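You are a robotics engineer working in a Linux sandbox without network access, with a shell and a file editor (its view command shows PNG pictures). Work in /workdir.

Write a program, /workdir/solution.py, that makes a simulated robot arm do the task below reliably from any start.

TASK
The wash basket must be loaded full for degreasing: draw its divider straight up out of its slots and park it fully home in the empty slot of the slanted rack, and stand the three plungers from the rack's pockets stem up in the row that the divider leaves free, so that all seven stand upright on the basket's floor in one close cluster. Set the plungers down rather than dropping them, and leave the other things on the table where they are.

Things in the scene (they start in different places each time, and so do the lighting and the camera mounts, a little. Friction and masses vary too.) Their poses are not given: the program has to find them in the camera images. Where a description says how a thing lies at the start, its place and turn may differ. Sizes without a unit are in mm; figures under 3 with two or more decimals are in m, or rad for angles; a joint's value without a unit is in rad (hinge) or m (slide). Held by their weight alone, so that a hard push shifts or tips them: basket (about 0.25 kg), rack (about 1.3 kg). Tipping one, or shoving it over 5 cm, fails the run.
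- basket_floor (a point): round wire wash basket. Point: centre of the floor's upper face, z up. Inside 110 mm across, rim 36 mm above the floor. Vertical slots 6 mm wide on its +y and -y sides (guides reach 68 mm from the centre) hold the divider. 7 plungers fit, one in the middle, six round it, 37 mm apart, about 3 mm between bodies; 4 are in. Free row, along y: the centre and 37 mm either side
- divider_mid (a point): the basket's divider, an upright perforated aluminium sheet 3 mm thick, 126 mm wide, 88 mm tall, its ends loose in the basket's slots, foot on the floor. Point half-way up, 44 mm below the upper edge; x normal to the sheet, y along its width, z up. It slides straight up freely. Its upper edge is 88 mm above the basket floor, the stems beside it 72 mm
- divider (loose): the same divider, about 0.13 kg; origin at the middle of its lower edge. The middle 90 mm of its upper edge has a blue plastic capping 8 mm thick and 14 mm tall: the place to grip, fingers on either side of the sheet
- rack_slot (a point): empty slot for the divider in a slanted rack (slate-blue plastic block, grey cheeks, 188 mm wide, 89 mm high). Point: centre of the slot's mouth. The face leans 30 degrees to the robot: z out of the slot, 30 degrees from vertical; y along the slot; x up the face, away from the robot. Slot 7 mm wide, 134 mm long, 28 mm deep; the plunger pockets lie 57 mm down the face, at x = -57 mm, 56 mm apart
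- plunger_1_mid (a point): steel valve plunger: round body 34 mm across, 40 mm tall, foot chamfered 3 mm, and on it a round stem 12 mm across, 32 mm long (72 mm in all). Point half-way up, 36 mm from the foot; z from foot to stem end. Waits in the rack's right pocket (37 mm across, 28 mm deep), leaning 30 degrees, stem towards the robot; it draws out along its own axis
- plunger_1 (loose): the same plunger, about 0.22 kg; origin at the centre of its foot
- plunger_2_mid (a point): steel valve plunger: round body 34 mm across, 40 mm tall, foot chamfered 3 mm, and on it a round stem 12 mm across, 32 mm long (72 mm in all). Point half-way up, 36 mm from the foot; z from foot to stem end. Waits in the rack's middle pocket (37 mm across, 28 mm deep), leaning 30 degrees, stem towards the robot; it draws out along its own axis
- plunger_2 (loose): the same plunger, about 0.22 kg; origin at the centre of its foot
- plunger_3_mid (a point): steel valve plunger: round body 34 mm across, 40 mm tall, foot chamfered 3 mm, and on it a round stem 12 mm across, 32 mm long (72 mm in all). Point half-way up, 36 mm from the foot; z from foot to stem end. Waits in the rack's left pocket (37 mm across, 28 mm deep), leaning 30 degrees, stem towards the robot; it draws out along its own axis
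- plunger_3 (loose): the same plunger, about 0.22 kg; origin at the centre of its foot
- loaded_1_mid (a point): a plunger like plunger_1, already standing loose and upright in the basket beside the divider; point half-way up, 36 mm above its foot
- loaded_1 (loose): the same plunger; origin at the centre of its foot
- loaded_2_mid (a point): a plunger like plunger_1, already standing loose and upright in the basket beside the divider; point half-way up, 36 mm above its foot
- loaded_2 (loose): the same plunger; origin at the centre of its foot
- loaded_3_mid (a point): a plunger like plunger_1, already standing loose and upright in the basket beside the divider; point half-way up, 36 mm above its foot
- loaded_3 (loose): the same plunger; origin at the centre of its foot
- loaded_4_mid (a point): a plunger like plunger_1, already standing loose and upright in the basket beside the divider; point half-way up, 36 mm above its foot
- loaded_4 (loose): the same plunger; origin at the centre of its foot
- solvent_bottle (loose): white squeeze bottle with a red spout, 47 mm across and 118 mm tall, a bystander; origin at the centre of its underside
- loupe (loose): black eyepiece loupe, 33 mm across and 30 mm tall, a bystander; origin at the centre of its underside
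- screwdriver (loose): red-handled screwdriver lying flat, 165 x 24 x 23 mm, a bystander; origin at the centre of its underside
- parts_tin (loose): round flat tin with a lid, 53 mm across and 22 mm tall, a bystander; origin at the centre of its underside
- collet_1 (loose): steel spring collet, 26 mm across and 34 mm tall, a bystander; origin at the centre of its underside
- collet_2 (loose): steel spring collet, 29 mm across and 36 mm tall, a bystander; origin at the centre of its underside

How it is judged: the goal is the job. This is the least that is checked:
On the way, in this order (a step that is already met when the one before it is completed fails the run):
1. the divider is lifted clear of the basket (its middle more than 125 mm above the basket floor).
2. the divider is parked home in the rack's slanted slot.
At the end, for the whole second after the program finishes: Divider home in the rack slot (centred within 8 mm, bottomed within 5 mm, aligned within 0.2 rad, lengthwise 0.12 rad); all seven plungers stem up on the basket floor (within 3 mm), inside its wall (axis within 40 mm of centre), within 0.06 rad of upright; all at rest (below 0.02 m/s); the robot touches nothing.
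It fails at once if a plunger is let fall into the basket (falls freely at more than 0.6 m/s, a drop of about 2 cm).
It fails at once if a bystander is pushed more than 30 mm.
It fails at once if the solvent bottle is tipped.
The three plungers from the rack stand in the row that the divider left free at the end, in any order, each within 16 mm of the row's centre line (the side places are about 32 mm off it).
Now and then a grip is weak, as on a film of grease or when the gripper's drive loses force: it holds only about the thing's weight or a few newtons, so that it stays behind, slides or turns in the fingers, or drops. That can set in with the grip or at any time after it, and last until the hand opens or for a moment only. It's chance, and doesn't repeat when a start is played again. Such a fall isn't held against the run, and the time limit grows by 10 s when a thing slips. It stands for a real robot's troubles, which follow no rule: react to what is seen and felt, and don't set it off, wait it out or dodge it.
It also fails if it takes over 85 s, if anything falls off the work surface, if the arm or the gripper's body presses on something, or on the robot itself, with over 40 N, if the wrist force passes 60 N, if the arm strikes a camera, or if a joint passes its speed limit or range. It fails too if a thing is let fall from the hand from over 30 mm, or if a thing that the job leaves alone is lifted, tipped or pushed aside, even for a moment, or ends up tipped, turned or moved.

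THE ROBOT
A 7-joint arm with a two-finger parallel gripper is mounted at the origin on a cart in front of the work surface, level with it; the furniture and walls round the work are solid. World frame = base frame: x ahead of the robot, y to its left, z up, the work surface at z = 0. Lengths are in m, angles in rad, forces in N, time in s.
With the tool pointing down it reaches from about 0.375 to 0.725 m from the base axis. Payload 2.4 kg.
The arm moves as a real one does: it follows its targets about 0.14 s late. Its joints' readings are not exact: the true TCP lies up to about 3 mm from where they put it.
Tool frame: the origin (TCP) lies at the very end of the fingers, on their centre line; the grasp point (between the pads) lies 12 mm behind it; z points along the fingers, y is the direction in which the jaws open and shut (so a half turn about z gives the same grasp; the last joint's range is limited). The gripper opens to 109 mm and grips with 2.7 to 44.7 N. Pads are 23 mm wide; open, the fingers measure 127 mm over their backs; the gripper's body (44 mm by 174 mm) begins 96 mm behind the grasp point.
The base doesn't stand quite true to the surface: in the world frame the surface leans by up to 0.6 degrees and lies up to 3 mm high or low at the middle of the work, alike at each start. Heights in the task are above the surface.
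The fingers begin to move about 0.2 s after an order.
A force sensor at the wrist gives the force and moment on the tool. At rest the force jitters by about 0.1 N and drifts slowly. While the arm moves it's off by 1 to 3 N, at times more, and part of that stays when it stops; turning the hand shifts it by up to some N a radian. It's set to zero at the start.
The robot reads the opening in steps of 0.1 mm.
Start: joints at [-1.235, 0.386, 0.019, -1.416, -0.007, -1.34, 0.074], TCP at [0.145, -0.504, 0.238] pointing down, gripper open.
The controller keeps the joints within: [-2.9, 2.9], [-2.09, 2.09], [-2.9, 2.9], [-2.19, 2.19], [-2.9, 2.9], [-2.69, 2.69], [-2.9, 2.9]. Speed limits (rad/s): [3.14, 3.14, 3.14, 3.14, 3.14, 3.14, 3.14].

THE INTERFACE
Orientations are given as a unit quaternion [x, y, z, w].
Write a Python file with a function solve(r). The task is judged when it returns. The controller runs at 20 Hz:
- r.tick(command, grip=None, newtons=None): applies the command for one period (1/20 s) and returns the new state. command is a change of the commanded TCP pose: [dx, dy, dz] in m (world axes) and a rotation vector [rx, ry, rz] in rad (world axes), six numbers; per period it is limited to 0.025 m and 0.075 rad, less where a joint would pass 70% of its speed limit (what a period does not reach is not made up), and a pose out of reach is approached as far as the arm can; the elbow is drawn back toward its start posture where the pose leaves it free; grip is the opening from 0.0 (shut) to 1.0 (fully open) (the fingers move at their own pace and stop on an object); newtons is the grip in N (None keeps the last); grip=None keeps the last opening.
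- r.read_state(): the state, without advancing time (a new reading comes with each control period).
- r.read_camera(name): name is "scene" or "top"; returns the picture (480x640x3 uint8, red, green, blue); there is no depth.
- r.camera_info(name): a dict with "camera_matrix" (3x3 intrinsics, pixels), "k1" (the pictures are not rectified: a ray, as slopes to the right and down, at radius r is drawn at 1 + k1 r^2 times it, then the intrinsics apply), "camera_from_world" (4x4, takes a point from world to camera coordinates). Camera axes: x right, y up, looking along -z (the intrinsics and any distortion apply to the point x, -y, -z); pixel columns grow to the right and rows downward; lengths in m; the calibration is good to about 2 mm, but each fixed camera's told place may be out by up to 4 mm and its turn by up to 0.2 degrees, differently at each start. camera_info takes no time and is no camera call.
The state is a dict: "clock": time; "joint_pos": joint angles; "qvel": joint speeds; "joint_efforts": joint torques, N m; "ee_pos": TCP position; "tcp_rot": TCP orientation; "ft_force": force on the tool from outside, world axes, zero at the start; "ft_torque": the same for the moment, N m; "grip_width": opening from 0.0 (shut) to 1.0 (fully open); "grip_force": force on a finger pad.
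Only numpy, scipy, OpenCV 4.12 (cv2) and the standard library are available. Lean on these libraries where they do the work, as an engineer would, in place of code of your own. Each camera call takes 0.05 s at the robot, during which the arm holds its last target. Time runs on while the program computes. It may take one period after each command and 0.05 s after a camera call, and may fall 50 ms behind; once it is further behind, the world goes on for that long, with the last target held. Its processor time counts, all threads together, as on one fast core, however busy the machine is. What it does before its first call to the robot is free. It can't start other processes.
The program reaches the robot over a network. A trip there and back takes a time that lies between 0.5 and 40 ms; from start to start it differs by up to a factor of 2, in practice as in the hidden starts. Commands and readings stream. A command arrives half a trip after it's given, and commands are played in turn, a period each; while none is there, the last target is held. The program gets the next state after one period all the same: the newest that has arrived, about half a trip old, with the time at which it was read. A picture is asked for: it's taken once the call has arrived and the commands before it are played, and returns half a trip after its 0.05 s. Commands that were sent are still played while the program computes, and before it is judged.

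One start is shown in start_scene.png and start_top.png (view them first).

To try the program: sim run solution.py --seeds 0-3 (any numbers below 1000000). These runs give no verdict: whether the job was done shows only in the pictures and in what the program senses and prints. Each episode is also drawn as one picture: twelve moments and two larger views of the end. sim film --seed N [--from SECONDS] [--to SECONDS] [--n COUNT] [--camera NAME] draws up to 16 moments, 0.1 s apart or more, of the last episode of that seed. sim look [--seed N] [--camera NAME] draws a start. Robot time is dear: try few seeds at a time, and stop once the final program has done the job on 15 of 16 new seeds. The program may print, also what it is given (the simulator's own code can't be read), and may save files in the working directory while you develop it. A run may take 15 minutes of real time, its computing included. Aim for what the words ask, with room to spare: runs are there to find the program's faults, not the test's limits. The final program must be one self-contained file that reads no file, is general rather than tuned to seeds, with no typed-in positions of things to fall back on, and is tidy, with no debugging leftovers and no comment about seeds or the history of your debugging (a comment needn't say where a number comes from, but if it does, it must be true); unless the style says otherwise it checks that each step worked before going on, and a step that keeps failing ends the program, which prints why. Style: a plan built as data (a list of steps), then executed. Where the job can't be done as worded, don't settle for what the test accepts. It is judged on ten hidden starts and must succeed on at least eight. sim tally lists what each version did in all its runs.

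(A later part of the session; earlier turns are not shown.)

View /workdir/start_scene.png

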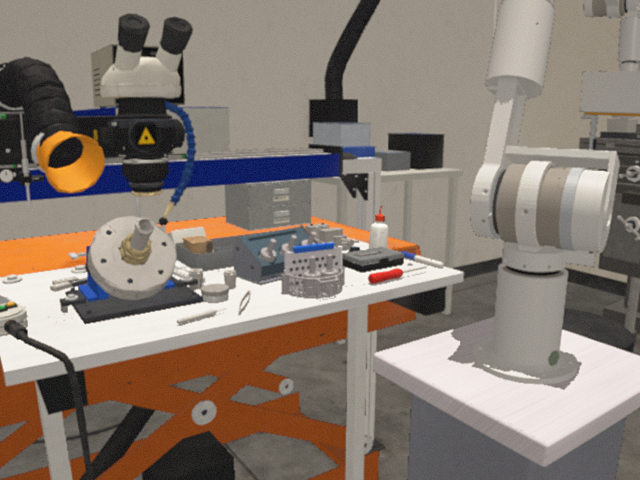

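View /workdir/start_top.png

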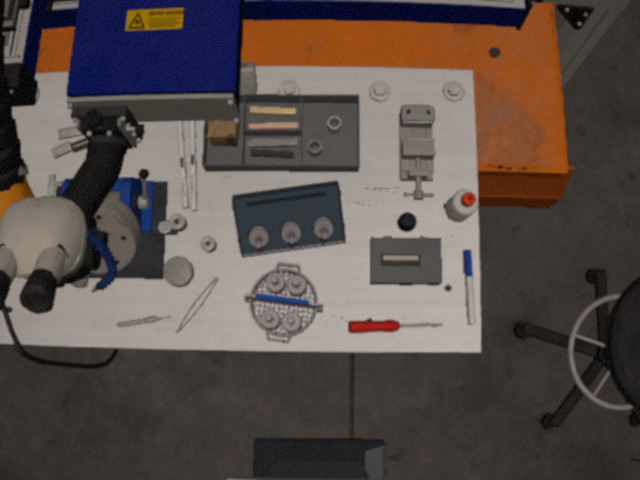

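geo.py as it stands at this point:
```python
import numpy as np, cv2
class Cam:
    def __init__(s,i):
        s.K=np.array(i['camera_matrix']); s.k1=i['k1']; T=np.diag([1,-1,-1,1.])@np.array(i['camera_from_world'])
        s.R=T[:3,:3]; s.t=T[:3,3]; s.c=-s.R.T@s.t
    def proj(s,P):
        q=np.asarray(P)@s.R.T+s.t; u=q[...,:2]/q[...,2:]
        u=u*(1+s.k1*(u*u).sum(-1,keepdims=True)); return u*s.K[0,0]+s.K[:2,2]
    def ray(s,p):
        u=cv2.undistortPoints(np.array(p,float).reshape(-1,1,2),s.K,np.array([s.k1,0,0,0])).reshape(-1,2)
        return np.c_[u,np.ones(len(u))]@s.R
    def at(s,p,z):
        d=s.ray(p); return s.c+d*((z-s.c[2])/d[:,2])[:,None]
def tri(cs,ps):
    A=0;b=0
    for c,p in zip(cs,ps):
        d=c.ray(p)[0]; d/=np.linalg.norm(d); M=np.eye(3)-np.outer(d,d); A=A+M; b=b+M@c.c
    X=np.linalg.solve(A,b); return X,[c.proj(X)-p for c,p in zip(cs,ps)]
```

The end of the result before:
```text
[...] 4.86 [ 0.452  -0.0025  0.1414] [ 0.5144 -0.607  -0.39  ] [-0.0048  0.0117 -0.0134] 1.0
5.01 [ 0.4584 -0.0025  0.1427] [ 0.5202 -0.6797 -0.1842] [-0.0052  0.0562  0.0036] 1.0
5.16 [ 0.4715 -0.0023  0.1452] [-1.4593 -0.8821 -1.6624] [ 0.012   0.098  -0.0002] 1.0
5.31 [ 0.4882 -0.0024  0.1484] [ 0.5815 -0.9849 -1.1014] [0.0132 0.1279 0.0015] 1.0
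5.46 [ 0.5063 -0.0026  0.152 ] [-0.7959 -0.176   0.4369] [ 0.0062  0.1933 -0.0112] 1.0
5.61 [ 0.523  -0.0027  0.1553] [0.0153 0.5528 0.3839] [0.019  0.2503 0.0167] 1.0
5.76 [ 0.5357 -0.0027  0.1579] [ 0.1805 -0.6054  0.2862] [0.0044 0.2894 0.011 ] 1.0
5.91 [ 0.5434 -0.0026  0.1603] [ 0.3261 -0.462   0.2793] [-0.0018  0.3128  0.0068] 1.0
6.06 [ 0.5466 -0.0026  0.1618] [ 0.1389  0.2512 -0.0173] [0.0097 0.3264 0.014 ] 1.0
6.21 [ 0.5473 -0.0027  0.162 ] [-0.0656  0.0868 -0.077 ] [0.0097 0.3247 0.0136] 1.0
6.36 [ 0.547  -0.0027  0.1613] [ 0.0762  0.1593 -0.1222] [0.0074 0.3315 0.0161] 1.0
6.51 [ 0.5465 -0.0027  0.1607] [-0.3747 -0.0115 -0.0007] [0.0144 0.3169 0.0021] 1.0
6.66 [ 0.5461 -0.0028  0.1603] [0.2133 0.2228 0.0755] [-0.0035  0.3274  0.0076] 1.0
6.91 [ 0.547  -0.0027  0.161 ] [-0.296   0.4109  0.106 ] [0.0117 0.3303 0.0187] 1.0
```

```bash
cd /workdir; cat > ex2.py <<'E'
import numpy as np, pickle, time
from scipy.spatial.transform import Rotation as R
def ori(yaw,tilt,spin): return R.from_euler('z',yaw)*R.from_euler('y',-tilt)*R.from_euler('z',spin)*R.from_matrix(np.array([[0,-1,0],[-1,0,0],[0,0,-1.]]))
def solve(r):
    shots=[]
    def shot(): shots.append((r.read_state(),np.mean([r.read_camera('top') for _ in range(3)],0),np.mean([r.read_camera('scene') for _ in range(3)],0)))
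    shot()
    for i in range(10): s=r.tick(np.zeros(6))
    print(s['ee_pos'])
    P=s['ee_pos'].copy(); Q=R.from_quat(s['tcp_rot']); log=[]
    def go(p,q,T,g):
        nonlocal P,Q
        n=int(T*20); dp=np.array(p)-P; dq=(q*Q.inv()).as_rotvec(); u=np.linspace(0,1,n+1); u=u*u*(3-2*u)
        for d in np.diff(u): log.append(r.tick(np.r_[dp*d,dq*d],g,20))
        for i in range(14): log.append(r.tick(np.zeros(6)))
        P=np.array(p);Q=q; s=log[-1]
        print(np.round(s['ee_pos']-P,4),np.round((R.from_quat(s['tcp_rot'])*Q.inv()).as_rotvec(),4),np.round(s['joint_pos'],2),np.round(s['ft_force'],2),np.round(s['ft_torque'],3),s['grip_width'])
        shot()
    go([.46,.05,.14],ori(0.15,0,np.pi),3.5,.5)
    go([.56,.05,.15],ori(0.15,.4,np.pi),1.2,.5)
    go([.56,.05,.13],ori(0.15,.4,np.pi/2),2,.5)
    go([.56,.05,.13],ori(0.15,.15,np.pi/2),1,.15)
    go([.46,.05,.16],ori(0.15,-.37,np.pi/2),1.2,.15)
    go([.46,-.1,.18],ori(0.15,0,np.pi/2),1.2,.15)
    pickle.dump((shots,log,r.camera_info('top'),r.camera_info('scene')),open('d/ex2_%d.pkl'%(time.time()*1000),'wb'))
E
sim run ex2.py --seeds 1-2
cat > ov.py <<'E'
import pickle,glob,sys,itertools
from geo import *
from scipy.spatial.transform import Rotation as R
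f=sorted(glob.glob('d/ex2_*'))[0]
sh,log,ti,si=pickle.load(open(f,'rb'))
def box(lo,hi):
    c=list(itertools.product(*zip(lo,hi)))
    return [(a,b) for a,b in itertools.combinations(c,2) if sum(x!=y for x,y in zip(a,b))==1]
for k,n,cam in((1,'t',Cam(ti)),(2,'s',Cam(si))):
  A=[]
  for s in sh[1:]:
    st=s[0];Q=R.from_quat(st['tcp_rot']);w=st['grip_width']*.109/2
    c=cam.proj(st['ee_pos']+Q.apply([0,0,-.09])).astype(int)-80
    im=cv2.resize(s[k][c[1]:c[1]+160,c[0]:c[0]+160],None,fx=4,fy=4,interpolation=cv2.INTER_CUBIC).clip(0,255).astype(np.uint8)
    for e in box((-.022,-.087,-.195),(.022,.087,-.108))+box((-.0115,w,-.108),(.0115,w+.009,0))+box((-.0115,-w,-.108),(.0115,-w-.009,0)):
        for p in (cam.proj(st['ee_pos']+Q.apply(np.linspace(*e,8)))-c+.5)*4-.5: cv2.circle(im,tuple(np.round(p).astype(int)),1,(255,0,0),-1)
    A.append(im)
  cv2.imwrite('d/%s.png'%n,np.vstack([np.hstack(A[:3]),np.hstack(A[3:])])[...,::-1])
E
python3 ov.py
```

View /workdir/d/t.png

View /workdir/d/s.png

```text
seed 1: stopped at 16.94 s: the program stopped with an error, or used up its computing time (16.94 s)
  peaks (forces smoothed over 0.04 s; joint_speed as a share of its limit): {'wrist_N': 0.84, 'joint_speed': 0.31}
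  printed:
    Traceback (most recent call last):
      File "/workdir/ex2.py", line 25, in solve
        pickle.dump((shots,log,r.camera_info('top'),r.camera_info('scene')),open('d/ex2_%d.pkl'%(time.time()*1000),'wb'))
        ~~~~~~~~~~~^^^^^^^^^^^^^^^^^^^^^^^^^^^^^^^^^^^^^^^^^^^^^^^^^^^^^^^^^^^^^^^^^^^^^^^^^^^^^^^^^^^^^^^^^^^^^^^^^^^^^^
    OSError: [Errno 27] File too large
    [ 0.14812497 -0.50180218  0.23726649]
    [-0.0027 -0.0027  0.0012] [ 0.0053 -0.0022 -0.003 ] [-0.08  0.3   0.33 -1.84 -0.11 -1.01 -1.42] [-0.72  0.73 -0.06] [-0.006  0.007  0.014] 0.5003122130394858
    [-0.0032 -0.0026  0.0008] [ 0.0061 -0.0014 -0.0006] [ 0.06  0.28  0.11 -1.92 -0.05 -0.53 -1.52] [-0.62  0.73 -0.12] [-0.04   0.266  0.006] 0.5003122130394858
    [-0.0025 -0.0026  0.0011] [-0.0011 -0.0051 -0.0043] [ 0.34  0.38 -0.25 -1.88  0.21 -0.5  -0.18] [0.09 0.51 0.23] [-0.032  0.27   0.019] 0.5003122130394858
    [-0.002  -0.0025  0.0005] [-0.0024 -0.0043 -0.0033] [ 0.25  0.47 -0.15 -1.64  0.09 -0.88 -0.07] [0.08 0.54 0.28] [-0.01   0.097  0.01 ] 0.14989898989898992
    [-0.002  -0.0025  0.001 ] [-0.0032 -0.0063 -0.0016] [ 0.2   0.58 -0.03 -1.4   0.02 -1.53  0.01] [ 0.14  0.88 -0.37] [ 0.054 -0.222  0.01 ] 0.14989898989898992
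    [-0.0026 -0.0015  0.0012] [-0.0021 -0.0051 -0.0004] [-0.07  0.33 -0.09 -1.68  0.03 -1.13 -0.32] [0.11 0.81 0.04] [0.007 0.01  0.003] 0.14989898989898992
seed 2: stopped at 16.94 s: the program stopped with an error, or used up its computing time (16.94 s)
  peaks (forces smoothed over 0.04 s; joint_speed as a share of its limit): {'wrist_N': 0.84, 'joint_speed': 0.31}
  printed:
    Traceback (most recent call last):
      File "/workdir/ex2.py", line 25, in solve
        pickle.dump((shots,log,r.camera_info('top'),r.camera_info('scene')),open('d/ex2_%d.pkl'%(time.time()*1000),'wb'))
        ~~~~~~~~~~~^^^^^^^^^^^^^^^^^^^^^^^^^^^^^^^^^^^^^^^^^^^^^^^^^^^^^^^^^^^^^^^^^^^^^^^^^^^^^^^^^^^^^^^^^^^^^^^^^^^^^^
    OSError: [Errno 27] File too large
    [ 0.1481246  -0.50180165  0.23726556]
    [-0.0027 -0.0027  0.0012] [ 0.0053 -0.0022 -0.003 ] [-0.08  0.3   0.33 -1.84 -0.11 -1.01 -1.42] [0.06 0.02 0.18] [-0.006  0.001  0.004] 0.5003122130394858
    [-0.0032 -0.0026  0.0008] [ 0.0061 -0.0014 -0.0006] [ 0.06  0.28  0.11 -1.92 -0.05 -0.53 -1.52] [-0.46  0.15  0.13] [-0.044  0.246  0.004] 0.5003122130394858
    [-0.0025 -0.0026  0.0011] [-0.0011 -0.0051 -0.0043] [ 0.34  0.38 -0.25 -1.88  0.21 -0.5  -0.18] [-0.15 -0.06 -0.05] [-0.029  0.263  0.005] 0.5003122130394858
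    [-0.002  -0.0025  0.0005] [-0.0024 -0.0043 -0.0033] [ 0.25  0.47 -0.15 -1.64  0.09 -0.88 -0.07] [ 0.28 -0.22 -0.05] [-0.017  0.103  0.009] 0.14989898989898992
    [-0.002  -0.0025  0.001 ] [-0.0032 -0.0063 -0.0016] [ 0.2   0.58 -0.03 -1.4   0.02 -1.53  0.01] [ 0.06 -0.   -0.26] [ 0.045 -0.22   0.005] 0.14989898989898992
    [-0.0026 -0.0015  0.0012] [-0.0021 -0.0051 -0.0003] [-0.07  0.33 -0.09 -1.68  0.03 -1.13 -0.32] [-0.09  0.01 -0.05] [-0.001  0.008  0.002] 0.14989898989898992
seed 1 drawn, picture: /workdir/pics/film_7_1.png
seed 2 drawn, picture: /workdir/pics/film_7_2.png
2 run
Traceback (most recent call last):
  File "/workdir/ov.py", line 5, in <module>
    sh,log,ti,si=pickle.load(open(f,'rb'))
                 ~~~~~~~~~~~^^^^^^^^^^^^^^
_pickle.UnpicklingError: pickle data was truncated
```

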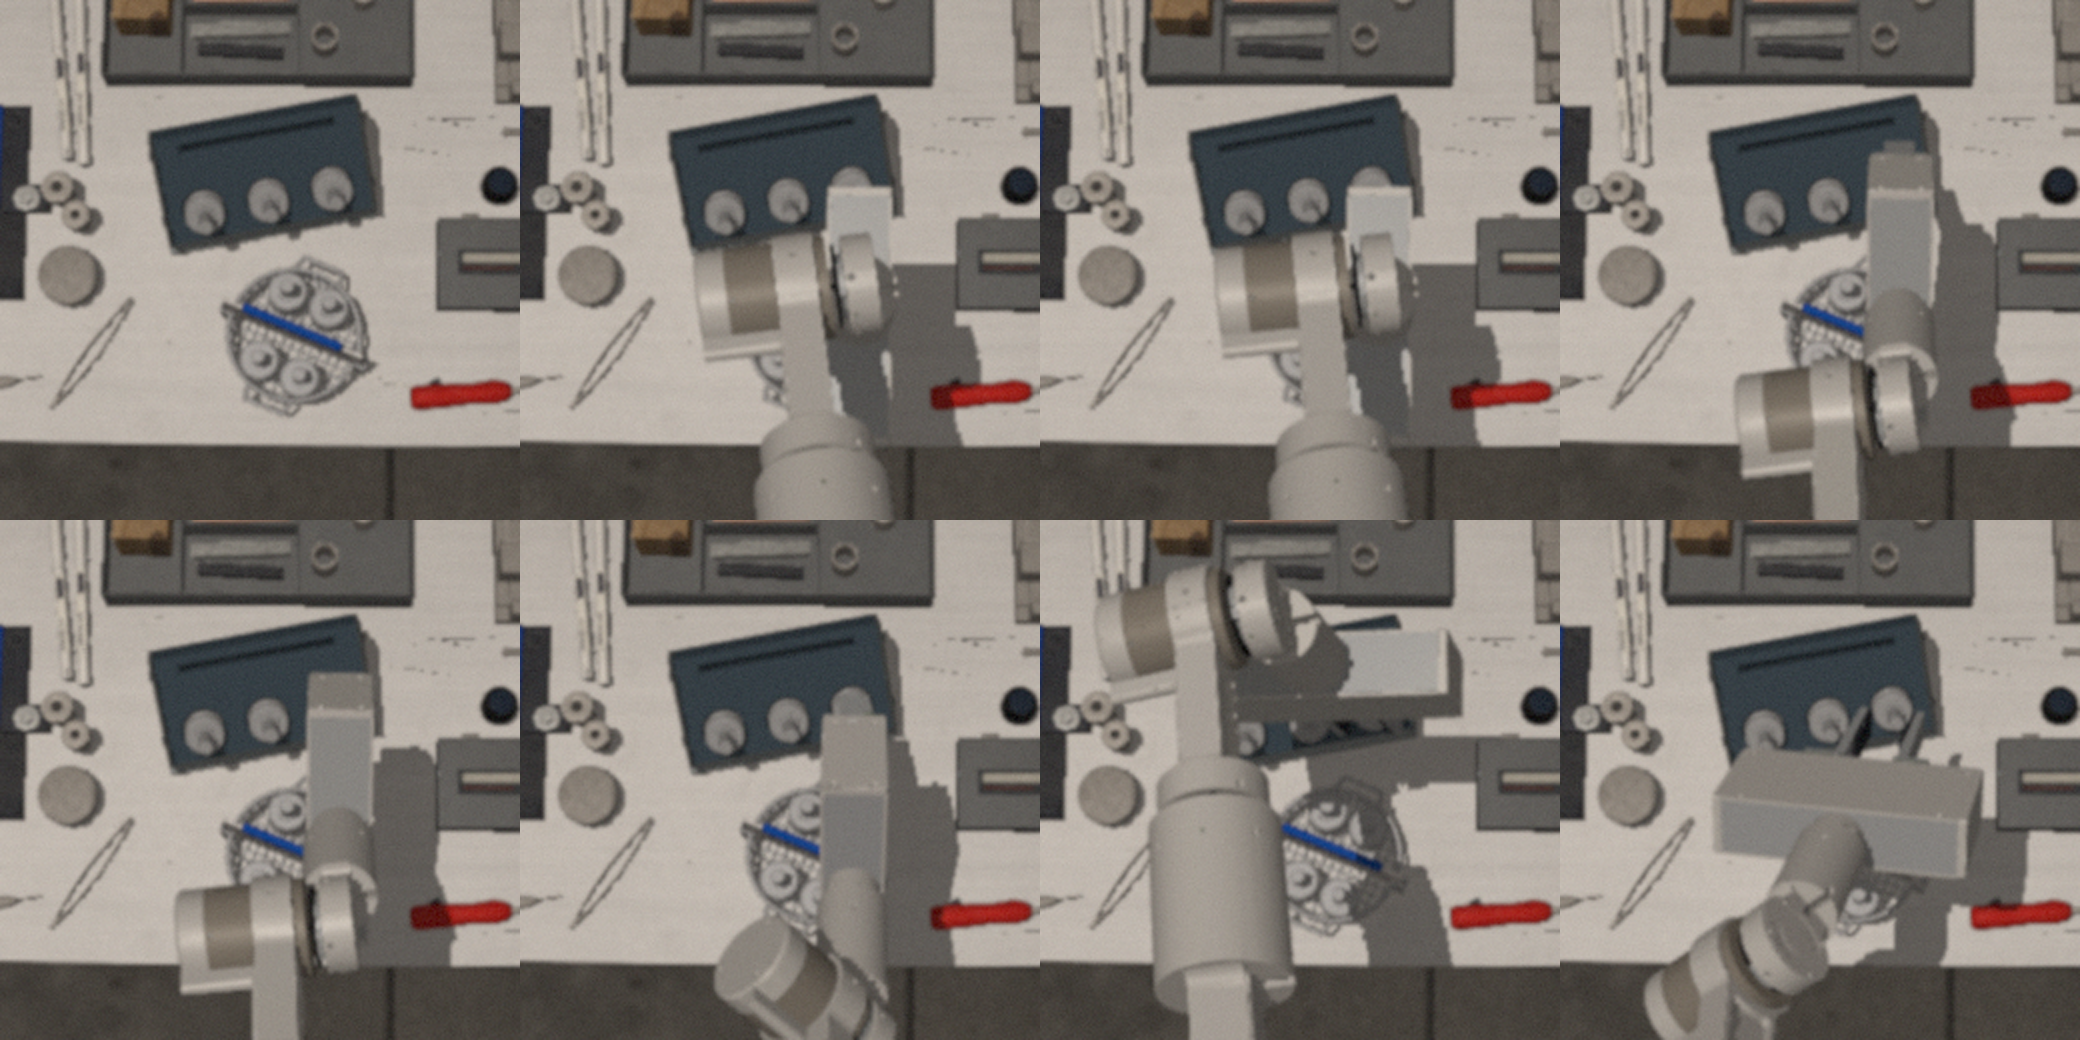

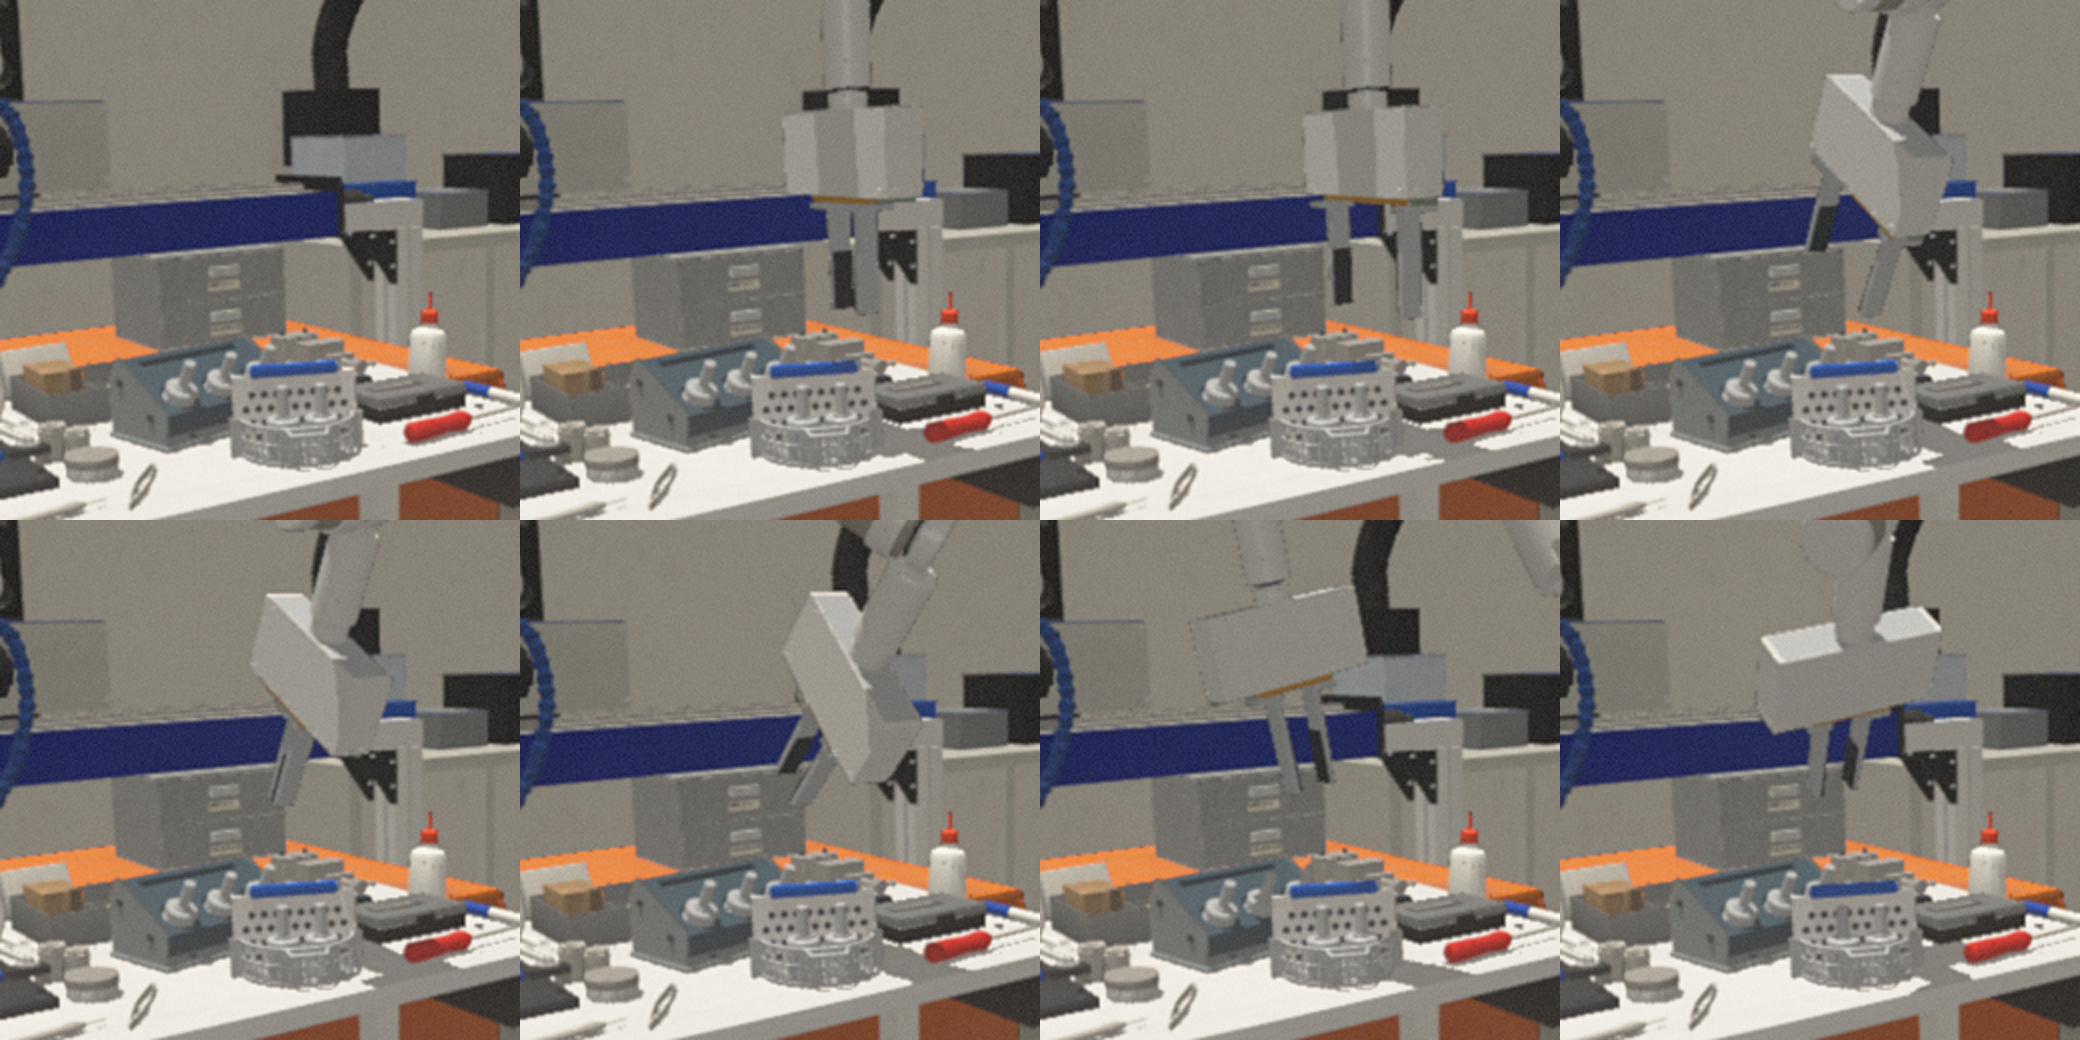

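```bash
cd /workdir; rm d/ex2_*; sed -i "s/for _ in range(3)\],0)/for _ in range(3)],0).round().astype(np.uint8)/g" ex2.py; sim run ex2.py --seeds 1-2 | grep -E "seed|Err"; python3 ov.py
```

View /workdir/d/t.png

View /workdir/d/s.png

```text
seed 1: ran (18.24 s)
seed 2: ran (18.24 s)
seed 1 drawn, picture: /workdir/pics/film_9_1.png
seed 2 drawn, picture: /workdir/pics/film_9_2.png
```

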